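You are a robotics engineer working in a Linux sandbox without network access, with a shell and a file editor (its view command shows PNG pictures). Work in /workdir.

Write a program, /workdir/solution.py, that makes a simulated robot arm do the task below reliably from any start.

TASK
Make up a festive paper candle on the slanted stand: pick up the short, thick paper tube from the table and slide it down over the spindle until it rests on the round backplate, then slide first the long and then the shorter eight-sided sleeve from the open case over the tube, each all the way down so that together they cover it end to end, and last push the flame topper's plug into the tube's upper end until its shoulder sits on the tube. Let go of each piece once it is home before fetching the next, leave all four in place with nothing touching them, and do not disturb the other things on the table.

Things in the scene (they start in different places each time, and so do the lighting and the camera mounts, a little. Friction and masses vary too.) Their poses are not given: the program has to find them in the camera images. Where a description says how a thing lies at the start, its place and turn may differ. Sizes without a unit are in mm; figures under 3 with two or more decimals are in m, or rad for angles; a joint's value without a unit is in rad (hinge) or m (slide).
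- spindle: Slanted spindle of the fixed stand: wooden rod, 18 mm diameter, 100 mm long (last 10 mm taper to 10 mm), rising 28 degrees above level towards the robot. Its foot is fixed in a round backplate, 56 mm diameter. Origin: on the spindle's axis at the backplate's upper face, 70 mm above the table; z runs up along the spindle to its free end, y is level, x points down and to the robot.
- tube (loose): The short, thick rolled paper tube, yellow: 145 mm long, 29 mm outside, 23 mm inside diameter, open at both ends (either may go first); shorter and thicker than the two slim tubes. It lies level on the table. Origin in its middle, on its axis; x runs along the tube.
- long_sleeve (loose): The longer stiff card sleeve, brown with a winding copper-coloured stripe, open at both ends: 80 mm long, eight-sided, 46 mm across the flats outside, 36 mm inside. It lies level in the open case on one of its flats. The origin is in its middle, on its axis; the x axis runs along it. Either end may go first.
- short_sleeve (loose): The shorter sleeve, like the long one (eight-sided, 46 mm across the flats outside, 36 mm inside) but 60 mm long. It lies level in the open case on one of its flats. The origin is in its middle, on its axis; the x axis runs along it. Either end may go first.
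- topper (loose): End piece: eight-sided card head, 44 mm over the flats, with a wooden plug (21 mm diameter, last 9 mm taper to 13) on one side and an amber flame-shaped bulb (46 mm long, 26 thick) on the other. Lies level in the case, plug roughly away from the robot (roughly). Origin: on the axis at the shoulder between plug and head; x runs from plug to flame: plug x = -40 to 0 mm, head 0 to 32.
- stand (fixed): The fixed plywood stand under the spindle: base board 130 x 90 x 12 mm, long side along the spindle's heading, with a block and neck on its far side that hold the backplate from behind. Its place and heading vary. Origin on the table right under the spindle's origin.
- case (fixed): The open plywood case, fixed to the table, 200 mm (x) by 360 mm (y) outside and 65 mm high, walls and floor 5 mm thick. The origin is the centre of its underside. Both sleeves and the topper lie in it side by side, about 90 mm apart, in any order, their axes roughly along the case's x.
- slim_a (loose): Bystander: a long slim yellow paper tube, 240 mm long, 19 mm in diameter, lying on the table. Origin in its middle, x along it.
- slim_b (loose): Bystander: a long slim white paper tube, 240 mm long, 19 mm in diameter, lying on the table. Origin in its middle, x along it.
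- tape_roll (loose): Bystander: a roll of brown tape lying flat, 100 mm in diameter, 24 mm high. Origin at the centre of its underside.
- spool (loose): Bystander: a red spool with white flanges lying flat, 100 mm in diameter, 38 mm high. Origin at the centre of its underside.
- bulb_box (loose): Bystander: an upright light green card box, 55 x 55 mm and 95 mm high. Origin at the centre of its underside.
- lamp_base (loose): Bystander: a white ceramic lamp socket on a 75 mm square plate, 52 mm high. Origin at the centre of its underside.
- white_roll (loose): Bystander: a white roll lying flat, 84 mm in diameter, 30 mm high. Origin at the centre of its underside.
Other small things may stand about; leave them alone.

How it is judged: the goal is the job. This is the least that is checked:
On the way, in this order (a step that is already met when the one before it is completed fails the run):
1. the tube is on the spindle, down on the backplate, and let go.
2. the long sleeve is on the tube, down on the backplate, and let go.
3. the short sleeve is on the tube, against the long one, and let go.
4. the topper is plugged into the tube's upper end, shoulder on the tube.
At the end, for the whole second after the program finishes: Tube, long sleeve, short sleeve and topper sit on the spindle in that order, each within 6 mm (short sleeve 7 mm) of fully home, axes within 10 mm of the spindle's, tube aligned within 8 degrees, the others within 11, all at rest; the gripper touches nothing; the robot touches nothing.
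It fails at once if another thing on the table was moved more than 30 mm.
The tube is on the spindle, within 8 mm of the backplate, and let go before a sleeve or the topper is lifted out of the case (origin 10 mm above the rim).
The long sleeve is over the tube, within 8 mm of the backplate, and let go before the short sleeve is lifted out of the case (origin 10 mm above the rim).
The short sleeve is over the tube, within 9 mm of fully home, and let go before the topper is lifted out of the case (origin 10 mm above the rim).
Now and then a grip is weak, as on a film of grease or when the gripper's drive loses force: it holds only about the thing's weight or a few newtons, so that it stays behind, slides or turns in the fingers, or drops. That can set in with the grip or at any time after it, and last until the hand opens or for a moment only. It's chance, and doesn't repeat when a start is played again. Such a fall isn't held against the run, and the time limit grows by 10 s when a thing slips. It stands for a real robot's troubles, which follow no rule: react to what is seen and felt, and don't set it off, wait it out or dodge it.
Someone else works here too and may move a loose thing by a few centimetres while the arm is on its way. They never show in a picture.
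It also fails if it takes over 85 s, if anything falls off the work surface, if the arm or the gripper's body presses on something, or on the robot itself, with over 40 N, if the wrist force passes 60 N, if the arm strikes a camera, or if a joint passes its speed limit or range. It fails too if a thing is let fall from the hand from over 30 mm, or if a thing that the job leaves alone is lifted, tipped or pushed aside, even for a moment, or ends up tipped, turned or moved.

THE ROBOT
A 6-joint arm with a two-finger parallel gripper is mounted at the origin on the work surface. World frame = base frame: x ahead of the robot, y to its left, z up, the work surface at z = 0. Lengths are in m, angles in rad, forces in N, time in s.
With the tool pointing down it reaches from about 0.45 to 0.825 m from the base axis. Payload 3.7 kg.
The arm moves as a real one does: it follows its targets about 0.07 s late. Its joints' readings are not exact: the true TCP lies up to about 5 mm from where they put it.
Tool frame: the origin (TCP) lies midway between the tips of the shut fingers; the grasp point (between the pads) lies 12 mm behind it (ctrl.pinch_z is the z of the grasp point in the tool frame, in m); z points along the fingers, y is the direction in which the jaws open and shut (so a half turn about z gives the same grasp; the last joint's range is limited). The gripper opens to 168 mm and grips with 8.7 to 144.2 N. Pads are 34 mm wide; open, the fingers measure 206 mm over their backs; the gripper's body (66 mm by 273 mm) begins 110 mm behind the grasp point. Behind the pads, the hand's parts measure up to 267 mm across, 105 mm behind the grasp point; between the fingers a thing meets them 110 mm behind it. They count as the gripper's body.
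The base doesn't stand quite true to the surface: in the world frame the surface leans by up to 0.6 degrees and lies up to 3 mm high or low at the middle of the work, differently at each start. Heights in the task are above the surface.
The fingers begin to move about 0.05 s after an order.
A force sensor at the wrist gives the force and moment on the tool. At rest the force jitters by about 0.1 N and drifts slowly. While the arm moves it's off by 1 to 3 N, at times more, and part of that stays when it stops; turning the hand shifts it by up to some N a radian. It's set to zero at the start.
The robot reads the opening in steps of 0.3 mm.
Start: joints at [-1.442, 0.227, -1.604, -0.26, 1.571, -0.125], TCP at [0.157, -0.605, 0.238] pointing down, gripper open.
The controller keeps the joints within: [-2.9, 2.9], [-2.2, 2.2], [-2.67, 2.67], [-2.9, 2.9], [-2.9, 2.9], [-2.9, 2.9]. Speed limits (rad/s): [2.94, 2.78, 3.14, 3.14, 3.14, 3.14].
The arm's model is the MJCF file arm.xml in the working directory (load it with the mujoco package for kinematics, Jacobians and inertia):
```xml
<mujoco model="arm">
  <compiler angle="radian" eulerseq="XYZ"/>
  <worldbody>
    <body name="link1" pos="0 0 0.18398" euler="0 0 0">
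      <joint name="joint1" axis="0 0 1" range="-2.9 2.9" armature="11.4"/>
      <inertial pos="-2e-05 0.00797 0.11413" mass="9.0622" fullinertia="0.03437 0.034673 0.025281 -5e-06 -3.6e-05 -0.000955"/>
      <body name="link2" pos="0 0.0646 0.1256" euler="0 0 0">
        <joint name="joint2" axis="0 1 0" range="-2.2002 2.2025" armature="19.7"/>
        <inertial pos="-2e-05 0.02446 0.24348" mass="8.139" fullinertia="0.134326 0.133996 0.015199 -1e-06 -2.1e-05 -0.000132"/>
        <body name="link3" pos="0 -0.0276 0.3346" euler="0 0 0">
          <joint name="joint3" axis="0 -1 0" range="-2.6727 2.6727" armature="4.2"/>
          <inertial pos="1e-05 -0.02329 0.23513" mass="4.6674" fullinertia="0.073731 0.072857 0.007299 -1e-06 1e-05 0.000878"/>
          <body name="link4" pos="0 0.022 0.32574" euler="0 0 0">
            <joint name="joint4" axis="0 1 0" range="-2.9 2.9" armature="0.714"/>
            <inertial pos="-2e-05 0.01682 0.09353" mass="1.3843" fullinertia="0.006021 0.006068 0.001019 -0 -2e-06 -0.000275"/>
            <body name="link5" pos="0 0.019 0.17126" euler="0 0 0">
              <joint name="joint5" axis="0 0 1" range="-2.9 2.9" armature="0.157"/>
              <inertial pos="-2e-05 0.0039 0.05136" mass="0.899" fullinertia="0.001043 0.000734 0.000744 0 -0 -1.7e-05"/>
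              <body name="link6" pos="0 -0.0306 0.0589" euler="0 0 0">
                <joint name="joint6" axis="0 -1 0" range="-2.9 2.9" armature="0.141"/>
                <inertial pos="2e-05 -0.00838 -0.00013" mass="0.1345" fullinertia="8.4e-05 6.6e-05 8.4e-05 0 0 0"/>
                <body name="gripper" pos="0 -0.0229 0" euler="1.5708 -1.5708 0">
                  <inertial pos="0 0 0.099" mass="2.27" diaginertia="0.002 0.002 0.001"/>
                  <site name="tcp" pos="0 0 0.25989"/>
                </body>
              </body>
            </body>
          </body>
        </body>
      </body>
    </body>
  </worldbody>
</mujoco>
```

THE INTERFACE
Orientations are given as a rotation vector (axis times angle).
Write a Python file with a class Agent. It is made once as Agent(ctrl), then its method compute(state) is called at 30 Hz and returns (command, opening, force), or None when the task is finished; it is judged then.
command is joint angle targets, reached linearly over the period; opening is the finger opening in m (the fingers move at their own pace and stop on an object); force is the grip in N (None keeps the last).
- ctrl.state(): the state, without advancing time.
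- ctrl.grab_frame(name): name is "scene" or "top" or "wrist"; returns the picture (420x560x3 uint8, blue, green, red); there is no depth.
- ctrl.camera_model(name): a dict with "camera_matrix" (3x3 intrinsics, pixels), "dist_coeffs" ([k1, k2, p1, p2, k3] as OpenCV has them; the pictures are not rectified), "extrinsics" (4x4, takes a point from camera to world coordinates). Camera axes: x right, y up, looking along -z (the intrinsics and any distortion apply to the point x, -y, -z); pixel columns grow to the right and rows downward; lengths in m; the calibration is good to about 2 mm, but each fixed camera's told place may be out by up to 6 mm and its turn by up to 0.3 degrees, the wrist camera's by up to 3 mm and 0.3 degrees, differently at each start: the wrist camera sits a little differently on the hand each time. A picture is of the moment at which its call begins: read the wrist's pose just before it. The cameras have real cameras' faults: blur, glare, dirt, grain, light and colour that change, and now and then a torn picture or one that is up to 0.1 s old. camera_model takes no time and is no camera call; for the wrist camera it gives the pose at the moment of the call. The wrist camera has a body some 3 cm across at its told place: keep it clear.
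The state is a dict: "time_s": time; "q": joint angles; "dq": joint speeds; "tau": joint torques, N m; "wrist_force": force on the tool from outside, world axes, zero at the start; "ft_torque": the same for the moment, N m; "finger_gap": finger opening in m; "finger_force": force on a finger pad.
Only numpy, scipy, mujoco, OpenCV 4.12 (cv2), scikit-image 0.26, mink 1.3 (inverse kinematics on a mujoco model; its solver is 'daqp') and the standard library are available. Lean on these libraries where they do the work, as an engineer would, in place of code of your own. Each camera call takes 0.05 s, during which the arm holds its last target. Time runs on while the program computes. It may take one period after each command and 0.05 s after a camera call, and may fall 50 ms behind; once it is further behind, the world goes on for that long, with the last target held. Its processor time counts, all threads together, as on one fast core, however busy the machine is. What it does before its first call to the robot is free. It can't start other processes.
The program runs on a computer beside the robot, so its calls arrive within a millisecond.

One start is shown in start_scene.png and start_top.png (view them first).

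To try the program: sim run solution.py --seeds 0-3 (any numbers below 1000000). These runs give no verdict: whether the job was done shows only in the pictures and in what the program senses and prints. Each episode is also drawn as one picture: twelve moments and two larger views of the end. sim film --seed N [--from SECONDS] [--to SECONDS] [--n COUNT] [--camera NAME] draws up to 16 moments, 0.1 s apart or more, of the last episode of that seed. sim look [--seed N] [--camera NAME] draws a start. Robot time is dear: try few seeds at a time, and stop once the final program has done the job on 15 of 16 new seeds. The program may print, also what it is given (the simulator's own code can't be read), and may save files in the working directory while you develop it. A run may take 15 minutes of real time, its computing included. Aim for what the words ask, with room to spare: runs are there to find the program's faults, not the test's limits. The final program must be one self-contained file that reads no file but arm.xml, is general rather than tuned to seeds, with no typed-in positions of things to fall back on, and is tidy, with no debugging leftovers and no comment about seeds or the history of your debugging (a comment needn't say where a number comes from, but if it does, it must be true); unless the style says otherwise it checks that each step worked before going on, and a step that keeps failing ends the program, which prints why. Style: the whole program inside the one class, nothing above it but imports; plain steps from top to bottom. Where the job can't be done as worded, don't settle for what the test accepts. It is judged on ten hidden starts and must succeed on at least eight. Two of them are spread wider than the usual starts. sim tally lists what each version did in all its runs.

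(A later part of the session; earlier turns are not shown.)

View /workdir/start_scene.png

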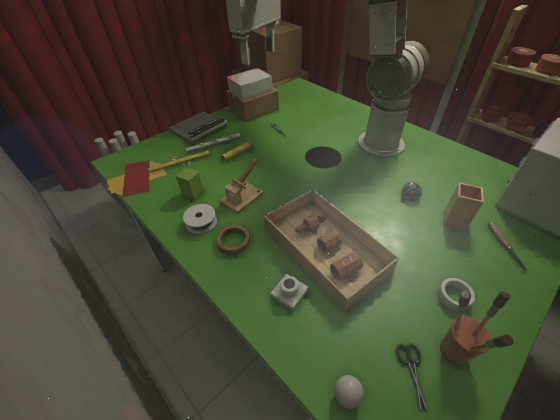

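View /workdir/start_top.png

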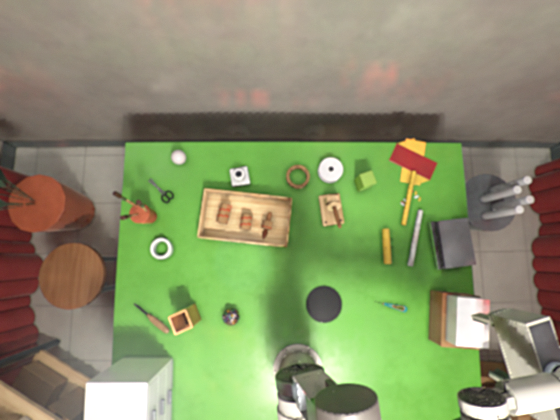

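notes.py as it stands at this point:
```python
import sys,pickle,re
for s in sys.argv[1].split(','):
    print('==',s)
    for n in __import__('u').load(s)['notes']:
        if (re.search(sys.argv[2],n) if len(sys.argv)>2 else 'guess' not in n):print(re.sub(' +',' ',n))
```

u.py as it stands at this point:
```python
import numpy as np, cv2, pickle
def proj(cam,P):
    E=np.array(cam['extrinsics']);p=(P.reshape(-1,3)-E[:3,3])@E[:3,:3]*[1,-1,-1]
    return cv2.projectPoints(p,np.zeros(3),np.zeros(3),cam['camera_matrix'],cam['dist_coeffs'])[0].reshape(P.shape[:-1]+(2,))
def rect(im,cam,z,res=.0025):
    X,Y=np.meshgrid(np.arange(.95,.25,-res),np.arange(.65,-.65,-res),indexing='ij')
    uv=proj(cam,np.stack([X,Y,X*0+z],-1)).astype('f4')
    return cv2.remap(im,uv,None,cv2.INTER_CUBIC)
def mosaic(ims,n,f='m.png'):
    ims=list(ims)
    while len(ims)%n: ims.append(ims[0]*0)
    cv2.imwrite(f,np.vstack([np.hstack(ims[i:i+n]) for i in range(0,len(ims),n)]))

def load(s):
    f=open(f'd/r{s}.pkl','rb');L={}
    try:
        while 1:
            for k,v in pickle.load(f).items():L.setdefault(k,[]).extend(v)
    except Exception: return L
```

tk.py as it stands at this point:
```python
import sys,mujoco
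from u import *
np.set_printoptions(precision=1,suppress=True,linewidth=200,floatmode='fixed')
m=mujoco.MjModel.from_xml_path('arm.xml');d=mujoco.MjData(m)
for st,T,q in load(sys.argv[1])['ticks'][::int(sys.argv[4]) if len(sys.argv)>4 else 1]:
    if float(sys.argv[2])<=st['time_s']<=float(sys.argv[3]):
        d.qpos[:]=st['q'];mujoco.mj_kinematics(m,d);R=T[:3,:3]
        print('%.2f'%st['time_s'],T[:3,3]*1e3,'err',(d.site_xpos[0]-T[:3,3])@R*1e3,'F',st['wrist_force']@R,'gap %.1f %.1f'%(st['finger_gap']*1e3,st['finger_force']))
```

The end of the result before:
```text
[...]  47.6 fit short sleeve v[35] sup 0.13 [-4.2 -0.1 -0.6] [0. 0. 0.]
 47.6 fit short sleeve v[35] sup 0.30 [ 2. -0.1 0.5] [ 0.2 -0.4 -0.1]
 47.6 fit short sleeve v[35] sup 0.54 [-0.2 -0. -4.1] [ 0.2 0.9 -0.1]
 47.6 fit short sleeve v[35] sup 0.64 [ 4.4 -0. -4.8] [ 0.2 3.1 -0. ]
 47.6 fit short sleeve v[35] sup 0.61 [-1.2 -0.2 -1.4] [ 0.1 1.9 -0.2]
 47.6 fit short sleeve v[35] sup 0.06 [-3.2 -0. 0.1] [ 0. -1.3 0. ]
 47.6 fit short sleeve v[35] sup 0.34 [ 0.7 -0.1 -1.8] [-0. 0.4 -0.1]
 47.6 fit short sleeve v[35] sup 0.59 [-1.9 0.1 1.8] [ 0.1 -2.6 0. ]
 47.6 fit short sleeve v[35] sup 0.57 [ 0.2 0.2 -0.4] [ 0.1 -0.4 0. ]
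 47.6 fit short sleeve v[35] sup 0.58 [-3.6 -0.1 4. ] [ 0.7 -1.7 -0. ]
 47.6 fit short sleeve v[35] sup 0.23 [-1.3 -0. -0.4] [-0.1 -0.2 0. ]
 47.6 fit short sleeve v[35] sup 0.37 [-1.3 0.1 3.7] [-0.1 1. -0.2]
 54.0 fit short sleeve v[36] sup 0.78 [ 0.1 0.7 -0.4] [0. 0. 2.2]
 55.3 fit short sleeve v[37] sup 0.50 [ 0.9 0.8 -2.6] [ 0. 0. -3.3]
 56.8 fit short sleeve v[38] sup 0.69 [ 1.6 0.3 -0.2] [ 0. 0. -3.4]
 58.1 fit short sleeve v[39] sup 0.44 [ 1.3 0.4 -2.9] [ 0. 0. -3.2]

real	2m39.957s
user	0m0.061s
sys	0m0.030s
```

```bash
cd /workdir; python notes.py 4 'seen|home|\?' | sed 's/ at .*//' | head -32; cat > vw.py <<'E'
import sys
from u import *
o=[];p=[]
for a in sys.argv[1:]:
    s,i=a.split(':');im=load(s)['views'][int(i)]['raw'][0:360,150:370]
    b,g,r=cv2.split(np.log(cv2.GaussianBlur(im.astype('f4'),(0,0),1)+8))
    o.append(cv2.resize(im,None,fx=1.3,fy=1.3));p.append(cv2.resize(cv2.cvtColor(np.clip((r-g-.6*(g-b))*350+80,0,255).astype('u1'),8),None,fx=1.3,fy=1.3))
mosaic(o+p,len(o))
E
python vw.py 7:24 7:39 7:30 4:-1 4:-2 3:17
```

View /workdir/m.png

```text
== 4
 5.5 fit ? v[2, 3, 4, 5, 6] sup 0.83 [ 1.4 -0. 1.4] [ 0. 0. -0.2]
 15.7 home True 0.7
 17.8 fit ? v[12] sup 0.97 [-0.8 0.4 -0. ] [-1.1 -0.1 -0.1]
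 17.8 seen short 0.8
 27.2 home True 1.3
 29.3 fit ? v[18] sup 0.98 [-1. 0.7 0.1] [-0.3 -0.1 -0.2]
 29.3 seen short 1.0
 41.6 home True 0.2
 43.5 fit ? v[28] sup 0.65 [-3.1 0.5 -0.6] [ 2.6 0. -0.3]
 43.5 fit ? v[28] sup 0.71 [ 1.4 0.5 -0.6] [ 3. 0.2 -0.3]
 43.5 fit ? v[28] sup 0.22 [ 2. 0.6 -0.5] [ 2.2 0.1 -0.3]
 43.5 fit ? v[28] sup 0.43 [ 1.6 0.3 -0.4] [ 4.9 -0.1 -0.3]
 43.5 fit ? v[28] sup 0.35 [ 1.1 0.7 -0.1] [ 2.4 0.1 -0.2]
 43.5 fit ? v[28] sup 0.41 [-2.6 0.5 0.1] [ 3.7 -0. -0. ]
 43.5 fit ? v[28] sup 0.46 [-0.9 0.7 0.2] [ 2.3 -0.1 -0.2]
 43.5 fit ? v[28] sup 0.42 [-0.4 0.8 0.2] [ 1.8 0. -0.2]
 43.5 fit ? v[28] sup 0.29 [0.7 0.9 0.3] [ 1.1 -0.1 0.1]
 43.5 fit ? v[28] sup 0.36 [-2.9 0.8 -0.2] [1.8 0. 0.1]
 43.5 seen short 5.6
 46.3 home True 5.0
 48.4 fit ? v[29] sup 0.75 [-3.6 -0.1 -0.3] [ 1.4 -0.2 0. ]
 48.4 fit ? v[29] sup 0.74 [ 1.4 -0. -0.3] [ 1.2 0.2 -0. ]
 48.4 fit ? v[29] sup 0.22 [ 2.2 -0. -0.3] [1.2 0.2 0.1]
 48.4 fit ? v[29] sup 0.38 [1.2 0.1 0.2] [ 0.4 -0. -0.1]
 48.4 fit ? v[29] sup 0.35 [0.8 0.2 0.2] [-0.6 0.1 0. ]
 48.4 fit ? v[29] sup 0.22 [-0.7 0.1 0.6] [-0.8 0. 0.3]
 48.4 fit ? v[29] sup 0.44 [-0.1 0.5 0.4] [-2.3 0. -0.4]
 48.4 fit ? v[29] sup 0.42 [-1.6 0.5 -0.2] [ 0.4 -0.1 -0.3]
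 48.4 fit ? v[29] sup 0.32 [-0.1 0.5 0.2] [ 0.6 -0. -0.1]
 48.4 fit ? v[29] sup 0.31 [-2.8 0.8 0.3] [ 1.8 -0.3 -0. ]
 48.4 seen short 3.6
```

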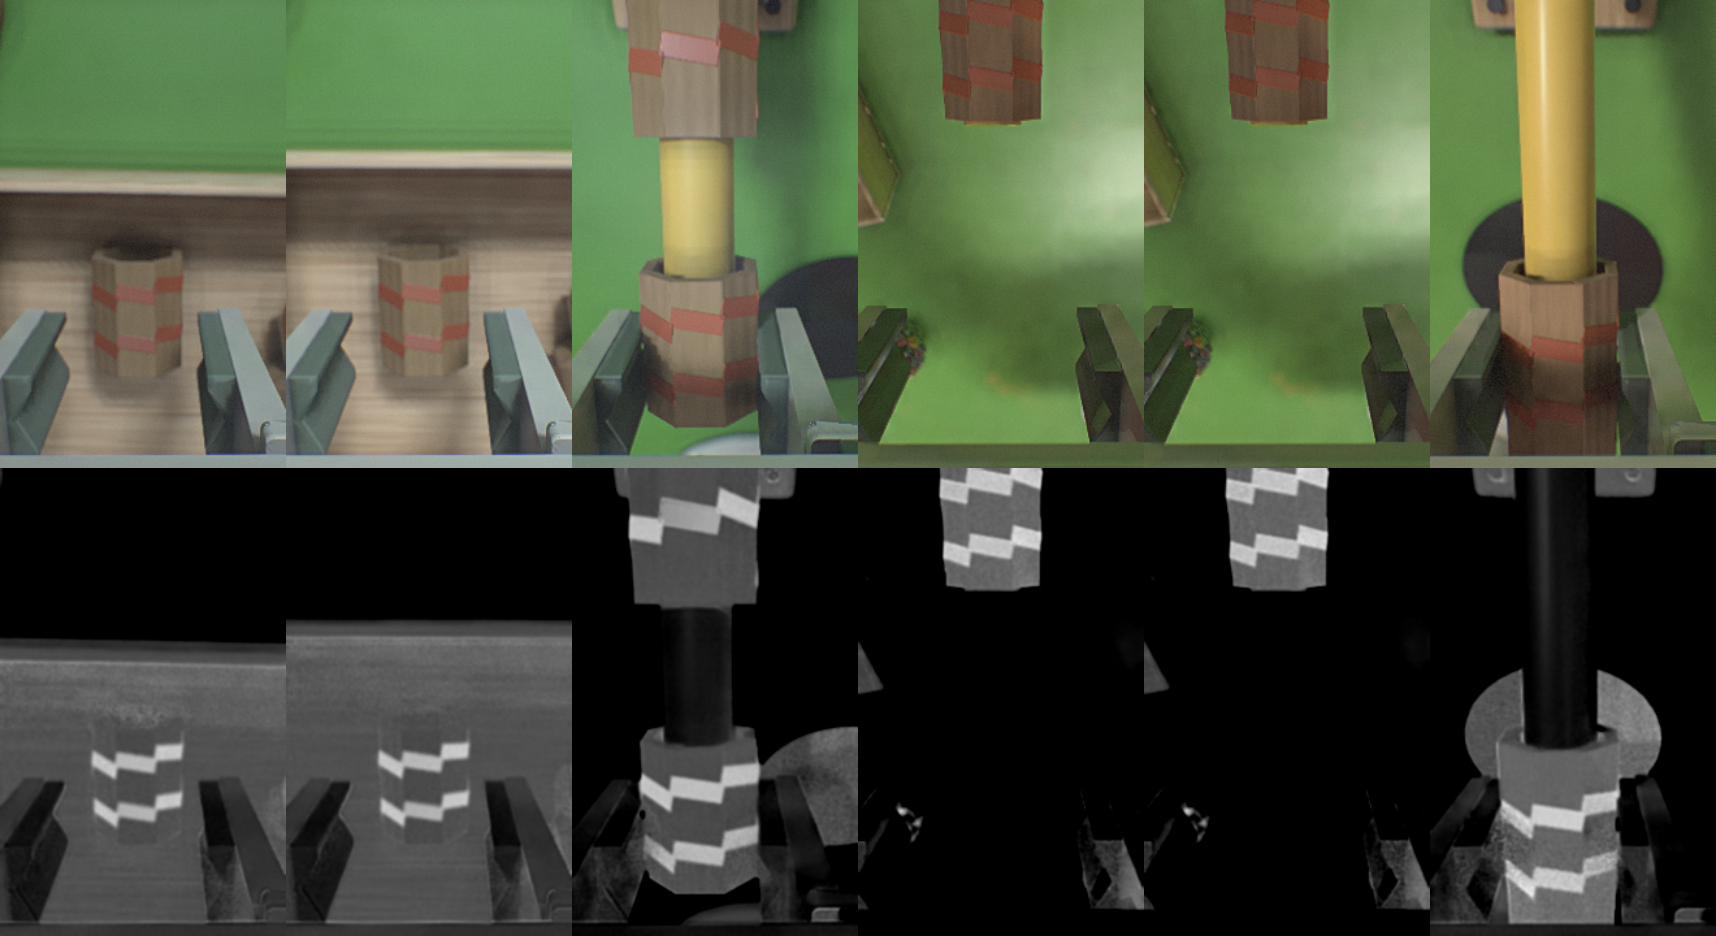

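```bash
cd /workdir; python tk.py 4 39.8 47.2 3; python notes.py 4 'seen|home|gap'
```

View /workdir/pics/film_29_4.png

```text
39.89 [463.9  69.9 132.3] err [-2.1 -0.3 -0.4] F [ 2.0 -0.0  0.4] gap 45.8 20.0
39.99 [465.8  69.4 131.3] err [-2.1 -0.2 -0.4] F [ 2.3  0.4 -0.0] gap 45.8 20.0
40.09 [467.6  68.9 130.3] err [-2.1 -0.1 -0.4] F [2.1 0.2 0.0] gap 45.8 20.0
40.19 [468.8  68.6 129.6] err [-1.4 -0.1 -0.3] F [2.1 0.2 0.4] gap 45.8 20.0
40.52 [470.5  68.2 128.8] err [-1.7 -0.0 -0.5] F [2.3 0.5 0.1] gap 45.8 20.0
40.62 [478.4  66.1 125.1] err [-8.8 -0.1 -1.8] F [ 0.4  0.1 -0.0] gap 45.8 20.0
40.73 [490.9  62.8 119.3] err [-14.0  -0.2  -2.4] F [ 1.5  0.4 -0.1] gap 45.8 20.0
40.83 [502.4  59.8 113.9] err [-13.0  -0.1  -1.6] F [1.9 0.8 1.2] gap 45.8 20.0
40.92 [508.1  58.4 111.3] err [-6.7 -0.1 -0.1] F [-0.8  0.5  0.3] gap 45.8 20.0
41.02 [508.6  58.2 111.0] err [-0.9  0.0  0.9] F [0.4 0.3 2.0] gap 45.8 20.0
41.12 [508.9  58.1 110.8] err [-0.6 -0.0  0.2] F [-0.6  0.1  1.9] gap 45.8 20.0
41.23 [510.0  57.9 110.3] err [-1.5 -0.1 -0.6] F [-1.6  0.6  1.6] gap 45.8 20.0
41.33 [511.0  57.6 109.7] err [-1.7 -0.3 -1.1] F [-2.6  0.2  2.0] gap 45.8 20.0
41.42 [512.0  57.3 109.1] err [-1.7 -0.3 -0.9] F [-2.4  0.5  2.2] gap 45.8 20.0
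41.52 [513.0  57.1 108.6] err [-1.6 -0.2 -0.7] F [-2.2  0.4  2.4] gap 45.8 20.0
41.62 [512.8  57.3 108.9] err [0.0 0.0 0.0] F [-8.3 -0.3 -0.4] gap 45.8 20.0
41.73 [512.8  57.3 108.9] err [ 0.5 -0.0 -0.3] F [ 2.5 -0.5 -0.5] gap 46.4 0.0
41.83 [512.8  57.3 108.9] err [ 0.9  0.0 -1.1] F [ 2.2  0.4 -0.5] gap 57.8 0.0
41.92 [512.8  57.3 108.9] err [ 1.0  0.0 -1.1] F [ 2.2  0.4 -0.1] gap 72.0 0.0
42.02 [513.0  57.3 109.6] err [ 0.9  0.0 -0.4] F [ 2.2  0.4 -0.5] gap 75.6 0.0
42.12 [515.1  56.7 116.7] err [0.0 0.2 7.4] F [2.4 0.6 0.8] gap 75.9 0.0
42.23 [519.6  55.6 131.7] err [-1.3  0.4 17.7] F [2.0 0.6 2.8] gap 75.9 0.0
42.33 [524.8  54.3 149.2] err [-0.8  0.1 19.8] F [ 2.0 -0.2  0.4] gap 75.9 0.0
42.42 [528.7  53.3 161.9] err [ 0.1 -0.2 13.5] F [ 2.2 -0.1 -1.0] gap 75.9 0.0
42.52 [529.9  53.0 166.2] err [ 1.0 -0.4  3.1] F [ 2.3 -0.2 -2.7] gap 75.9 0.0
42.62 [529.5  53.1 166.6] err [ 1.5 -0.3 -1.3] F [ 2.4  0.4 -2.1] gap 75.9 0.0
42.73 [523.6  54.7 170.1] err [ 6.8 -0.0  1.3] F [ 3.5 -0.0 -0.8] gap 75.9 0.0
42.83 [509.2  58.4 178.8] err [15.8  1.1  5.4] F [4.9 1.1 0.6] gap 75.9 0.0
42.92 [488.1  63.9 191.5] err [23.9  1.4  6.3] F [ 3.4  0.5 -0.1] gap 75.9 0.0
43.02 [465.2  69.9 205.3] err [26.7  1.3  4.8] F [ 2.3  0.5 -0.0] gap 75.9 0.0
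43.12 [445.9  74.9 216.9] err [22.9  1.1  2.7] F [ 1.5 -0.1 -0.2] gap 75.9 0.0
43.23 [434.3  77.9 223.9] err [14.0  1.0  1.0] F [ 0.1  1.2 -0.2] gap 75.9 0.0
43.33 [430.9  78.8 225.9] err [4.4 0.9 0.1] F [ 0.5  0.6 -0.6] gap 75.9 0.0
43.42 [430.8  78.8 226.0] err [0.3 0.8 0.1] F [ 1.5  0.3 -1.0] gap 75.9 0.0
43.52 [430.9  78.8 225.9] err [-0.1  0.6  0.3] F [ 2.3  0.3 -0.7] gap 75.9 0.0
43.83 [434.5  77.8 223.9] err [-4.2  0.1  0.2] F [ 1.9  0.4 -0.9] gap 75.9 0.0
43.92 [446.9  74.6 216.9] err [-14.9  -0.4   0.0] F [-0.4  0.2 -0.5] gap 75.9 0.0
44.02 [467.4  69.2 205.3] err [-24.6  -1.1  -0.2] F [-0.0  0.4 -1.3] gap 75.9 0.0
44.12 [491.8  62.8 191.6] err [-29.4  -1.1  -0.0] F [ 1.6  0.4 -1.4] gap 75.9 0.0
44.23 [514.3  56.9 178.9] err [-27.0  -1.0   0.4] F [3.1 1.2 0.0] gap 75.9 0.0
44.33 [529.6  52.9 170.3] err [-18.4  -0.9   1.1] F [3.9 0.7 0.4] gap 75.9 0.0
44.42 [535.9  51.3 166.7] err [-7.4 -0.8  1.8] F [ 5.0  0.3 -0.4] gap 75.9 0.0
44.52 [536.4  51.1 166.4] err [-0.5 -0.6  1.8] F [ 4.4  0.4 -0.3] gap 75.9 0.0
44.62 [534.5  51.6 162.7] err [-0.0 -0.6 -3.9] F [ 2.0  0.3 -1.5] gap 75.9 0.0
44.73 [528.7  53.1 151.5] err [  0.5  -0.6 -15.2] F [ 2.3  0.0 -3.4] gap 75.9 0.0
44.83 [520.4  55.2 135.4] err [  0.6   0.0 -21.6] F [ 2.2 -0.2 -2.0] gap 75.9 0.0
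44.92 [512.6  57.2 120.4] err [  0.2   0.6 -19.5] F [ 1.3  0.1 -0.6] gap 75.9 0.0
45.02 [508.1  58.4 111.7] err [ -0.6   0.8 -10.9] F [ 2.0 -0.1  1.2] gap 75.9 0.0
45.12 [507.2  58.6 110.0] err [-1.2  0.9 -2.1] F [2.0 0.1 1.8] gap 75.9 0.0
45.23 [507.2  58.6 110.0] err [-0.6  0.5 -0.7] F [ 1.7  0.2 -1.5] gap 75.9 0.0
45.33 [507.2  58.6 110.0] err [-0.2  0.3 -1.3] F [ 2.1  0.3 -1.1] gap 75.4 0.0
45.42 [507.2  58.6 110.0] err [-0.0  0.2 -1.1] F [ 2.3  0.3 -0.7] gap 64.0 0.0
45.52 [507.2  58.6 110.0] err [ 0.0  0.1 -0.5] F [ 2.2  0.4 -0.9] gap 49.0 0.0
45.62 [507.2  58.6 110.0] err [ 0.0  0.1 -0.3] F [ 1.1  1.0 -2.8] gap 45.8 20.0
45.73 [507.2  58.6 110.0] err [ 0.0  0.1 -0.3] F [ 1.1  1.0 -3.2] gap 45.8 20.0
45.83 [507.7  58.5 110.6] err [-0.1  0.1  0.5] F [ 0.7  1.3 -3.0] gap 45.8 20.0
45.92 [509.0  58.1 112.4] err [-0.3  0.0  2.3] F [0.3 0.8 0.7] gap 45.8 20.0
46.02 [509.5  58.0 113.1] err [-0.4 -0.2  1.5] F [-3.6  0.7  1.8] gap 45.8 20.0
46.12 [509.5  58.0 113.1] err [-0.5 -0.3  0.7] F [-5.1  0.8  2.6] gap 45.8 20.0
46.23 [510.5  57.7 112.5] err [-1.7 -0.3  0.8] F [-5.9  1.0  2.8] gap 45.8 20.0
46.33 [508.8  58.5 111.7] err [0.0 0.0 0.0] F [-11.5   2.0   4.1] gap 45.8 20.0
46.42 [508.8  58.5 111.7] err [ 0.0 -0.1  0.5] F [ 3.4 -0.5 -0.7] gap 46.4 0.0
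46.52 [508.8  58.5 111.7] err [ 0.2 -0.2  0.2] F [ 2.2  0.3 -0.6] gap 57.8 0.0
46.62 [508.8  58.5 111.7] err [ 0.2 -0.2  0.2] F [ 2.2  0.3 -0.6] gap 72.0 0.0
46.73 [509.2  58.4 112.3] err [ 0.2 -0.3  0.7] F [ 2.2  0.3 -0.6] gap 75.6 0.0
46.83 [512.6  57.6 118.8] err [-0.0 -0.3  7.6] F [ 2.9 -0.1  1.0] gap 75.9 0.0
46.92 [519.8  55.7 132.7] err [-1.1 -0.3 16.6] F [2.3 0.0 2.5] gap 75.9 0.0
47.02 [528.2  53.6 148.7] err [-0.8 -0.7 18.6] F [3.0 0.4 0.6] gap 75.9 0.0
47.12 [534.4  52.0 160.5] err [-0.1 -0.9 12.5] F [ 1.3  0.6 -1.8] gap 75.9 0.0
== 4
 10.4 gap 27.7 20.0 [-0.2 -0. -6.8]
 15.7 home True 0.7
 17.8 seen short 0.8
 21.9 gap 45.8 20.0 [ -0.3 0. -15.1]
 27.2 home True 1.3
 29.3 seen short 1.0
 33.3 gap 46.1 3.1 [ -0.5 0. -14.8]
 41.6 home True 0.2
 43.5 seen short 5.6
 45.8 gap 45.8 20.0 [ -0. -0. -13.7]
 46.3 home True 5.0
 48.4 seen short 3.6
 50.6 gap 45.8 20.0 [ -0. -0. -13.7]
 51.3 home True 3.6
 53.3 seen short 5.5
 55.5 gap 45.8 20.0 [ -0.1 -0. -13.7]
 56.1 home True 4.8
 58.2 seen short 3.6
 60.4 gap 45.8 20.0 [ -0.1 -0. -13.7]
```

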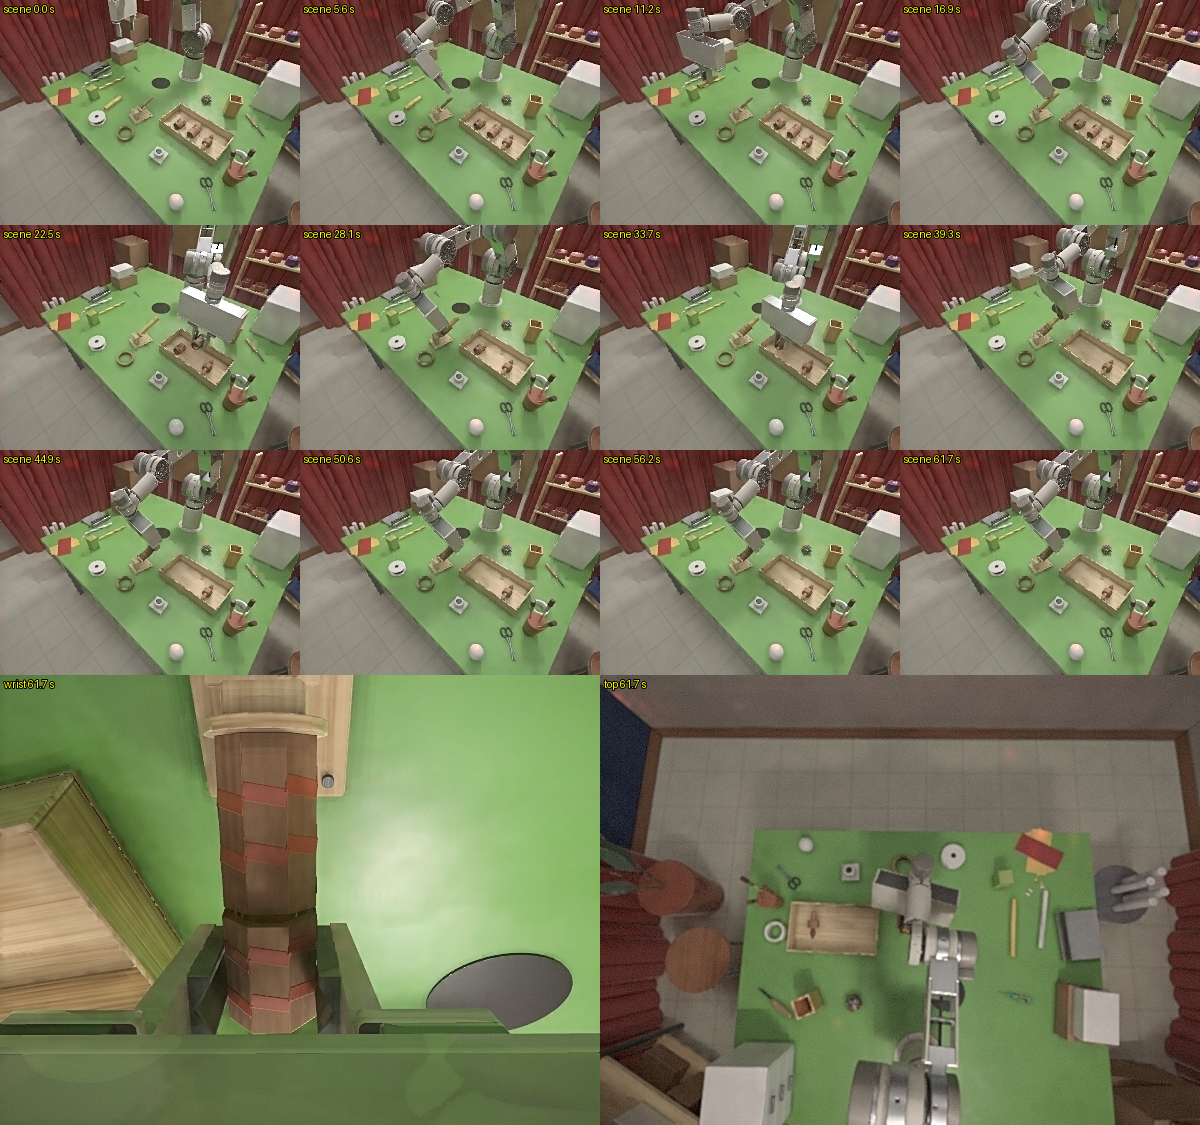

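```bash
cd /workdir; python tk.py 4 32.9 36 4 | sed 's/err.*gap/gap/'; python notes.py 4 'short' | awk '$7>0.8 || NR<6' | head -20; python vw.py 4:21 4:22 4:23 4:24 4:26 4:28; sim film --seed 4 --from 40.8 --to 46.8 --n 12 --camera wrist
python - <<'E'
from u import *
for s in range(8):
    K=load(s)['ticks'];w=[(round(k[0]['time_s'],2),round(k[0]['finger_force'],1)) for k in K if .3<k[0]['finger_force']<12];print(s,len(w),w[::max(1,len(w)//10)])
E
```

View /workdir/m.png

```text
33.00 [517.8 262.3  11.7] gap 54.6 0.0
33.13 [517.8 262.3  11.7] gap 45.8 20.0
33.27 [517.8 262.3  11.7] gap 45.8 6.4
33.40 [517.8 262.3  15.8] gap 46.1 2.5
33.53 [517.8 262.3  37.5] gap 45.8 20.0
33.67 [517.8 262.3  77.3] gap 45.8 20.0
33.80 [517.8 262.3 124.4] gap 45.8 20.0
33.93 [517.8 262.3 164.2] gap 45.8 20.0
34.07 [517.8 262.3 185.9] gap 45.8 20.0
34.20 [517.8 262.3 190.0] gap 45.8 20.0
34.38 [517.3 260.5 190.0] gap 45.8 20.0
34.52 [513.1 244.0 190.1] gap 45.8 20.0
34.65 [503.8 207.7 190.4] gap 45.8 20.0
34.78 [491.5 159.4 190.7] gap 45.8 20.0
34.92 [479.5 112.9 191.0] gap 45.8 20.0
35.05 [471.4  81.2 191.2] gap 45.8 20.0
35.18 [468.4  69.5 191.3] gap 45.8 20.0
35.32 [468.3  68.9 191.2] gap 45.8 20.0
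35.50 [465.7  69.6 184.0] gap 45.8 20.0
35.63 [458.9  71.3 165.0] gap 45.8 20.0
35.77 [452.9  72.8 148.1] gap 45.8 20.0
35.90 [451.4  73.2 143.9] gap 45.8 20.0
== 4
 17.8 seen short 0.8
 29.3 seen short 1.0
 30.8 guess0.004 short sleeve [518. 260. 31.1] -6.0 1265.7
 30.8 guess0.004 short sleeve [542. 452. 31.1] 18.0 805.6
 30.8 guess0.004 short sleeve [498. 452. 31.1] -18.0 707.2
 30.8 guess0.002 short sleeve [518. 262. 31.1] -6.0 1525.7
 30.8 guess0.002 short sleeve [538. 444. 31.1] 0.0 775.0
 30.8 guess0.002 short sleeve [500. 450. 31.1] -18.0 678.2
 30.8 fit short sleeve v[19] sup 0.97 [-1.1 0.5 2.7] [ 0. 0. -0.9] at [516.9 261.6 28.4]
 32.1 guess0.004 short sleeve [516.9 261.6 31.1] -6.0 1381.8
 32.1 guess0.002 short sleeve [518.9 261.6 31.1] -6.0 1489.4
 32.1 fit short sleeve v[20] sup 0.94 [-1.1 -0.6 3.4] [ 0. 0. -1.3] at [517.8 262.3 27.7]
 34.3 fit short sleeve v[21] sup 0.96 [1.4 0. 1.2] [ 0. 0.3 -0. ] at [519.3 262.5 205. ]
 35.3 fit short sleeve v[22] sup 0.96 [ 1.3 -0. 1.5] [ 0.1 -0.5 0.1] at [475. 67. 201.9]
 37.1 fit short sleeve v[23] sup 0.86 [ 0.2 -0. 2. ] [ 0.5 -0.2 -0.1] at [476.5 66.7 144.7]
 37.3 fit short sleeve v[24] sup 0.81 [ 0.1 -0.2 -1.9] [ 0. -0.8 0. ] at [478.8 66.2 147.6]
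 37.3 fit short sleeve v[24] sup 0.85 [ 6.5 -0.2 -2.6] [0.1 0.2 0. ] at [477.8 66.5 147.1]
 38.5 fit short sleeve v[25] sup 0.87 [-4. -0.1 0.9] [-0. 8.1 -0. ] at [462.9 70.4 155. ]
 38.6 fit short sleeve v[26] sup 0.90 [ 3.4 -0.2 -0.8] [ 0.2 3.1 -0. ] at [464.1 70.5 155.6]
picture: /workdir/pics/part_1_4.png
0 3 [(25.89, 0.9), (45.11, 0.7), (64.12, 0.6)]
1 2 [(25.81, 0.5), (44.98, 9.4)]
2 1 [(21.63, 1.0)]
3 7 [(21.71, 1.8), (38.28, 1.3), (39.42, 7.9), (39.45, 6.0), (39.48, 5.7), (51.13, 4.5), (69.53, 5.8)]
4 10 [(21.65, 1.4), (33.07, 1.5), (33.27, 6.4), (33.3, 3.1), (33.33, 2.6), (33.37, 2.5), (33.4, 2.5), (33.43, 2.5), (33.47, 2.5), (33.5, 2.5)]
5 0 []
6 2 [(33.36, 7.1), (45.33, 1.4)]
7 2 [(21.97, 1.4), (39.08, 4.9)]
```

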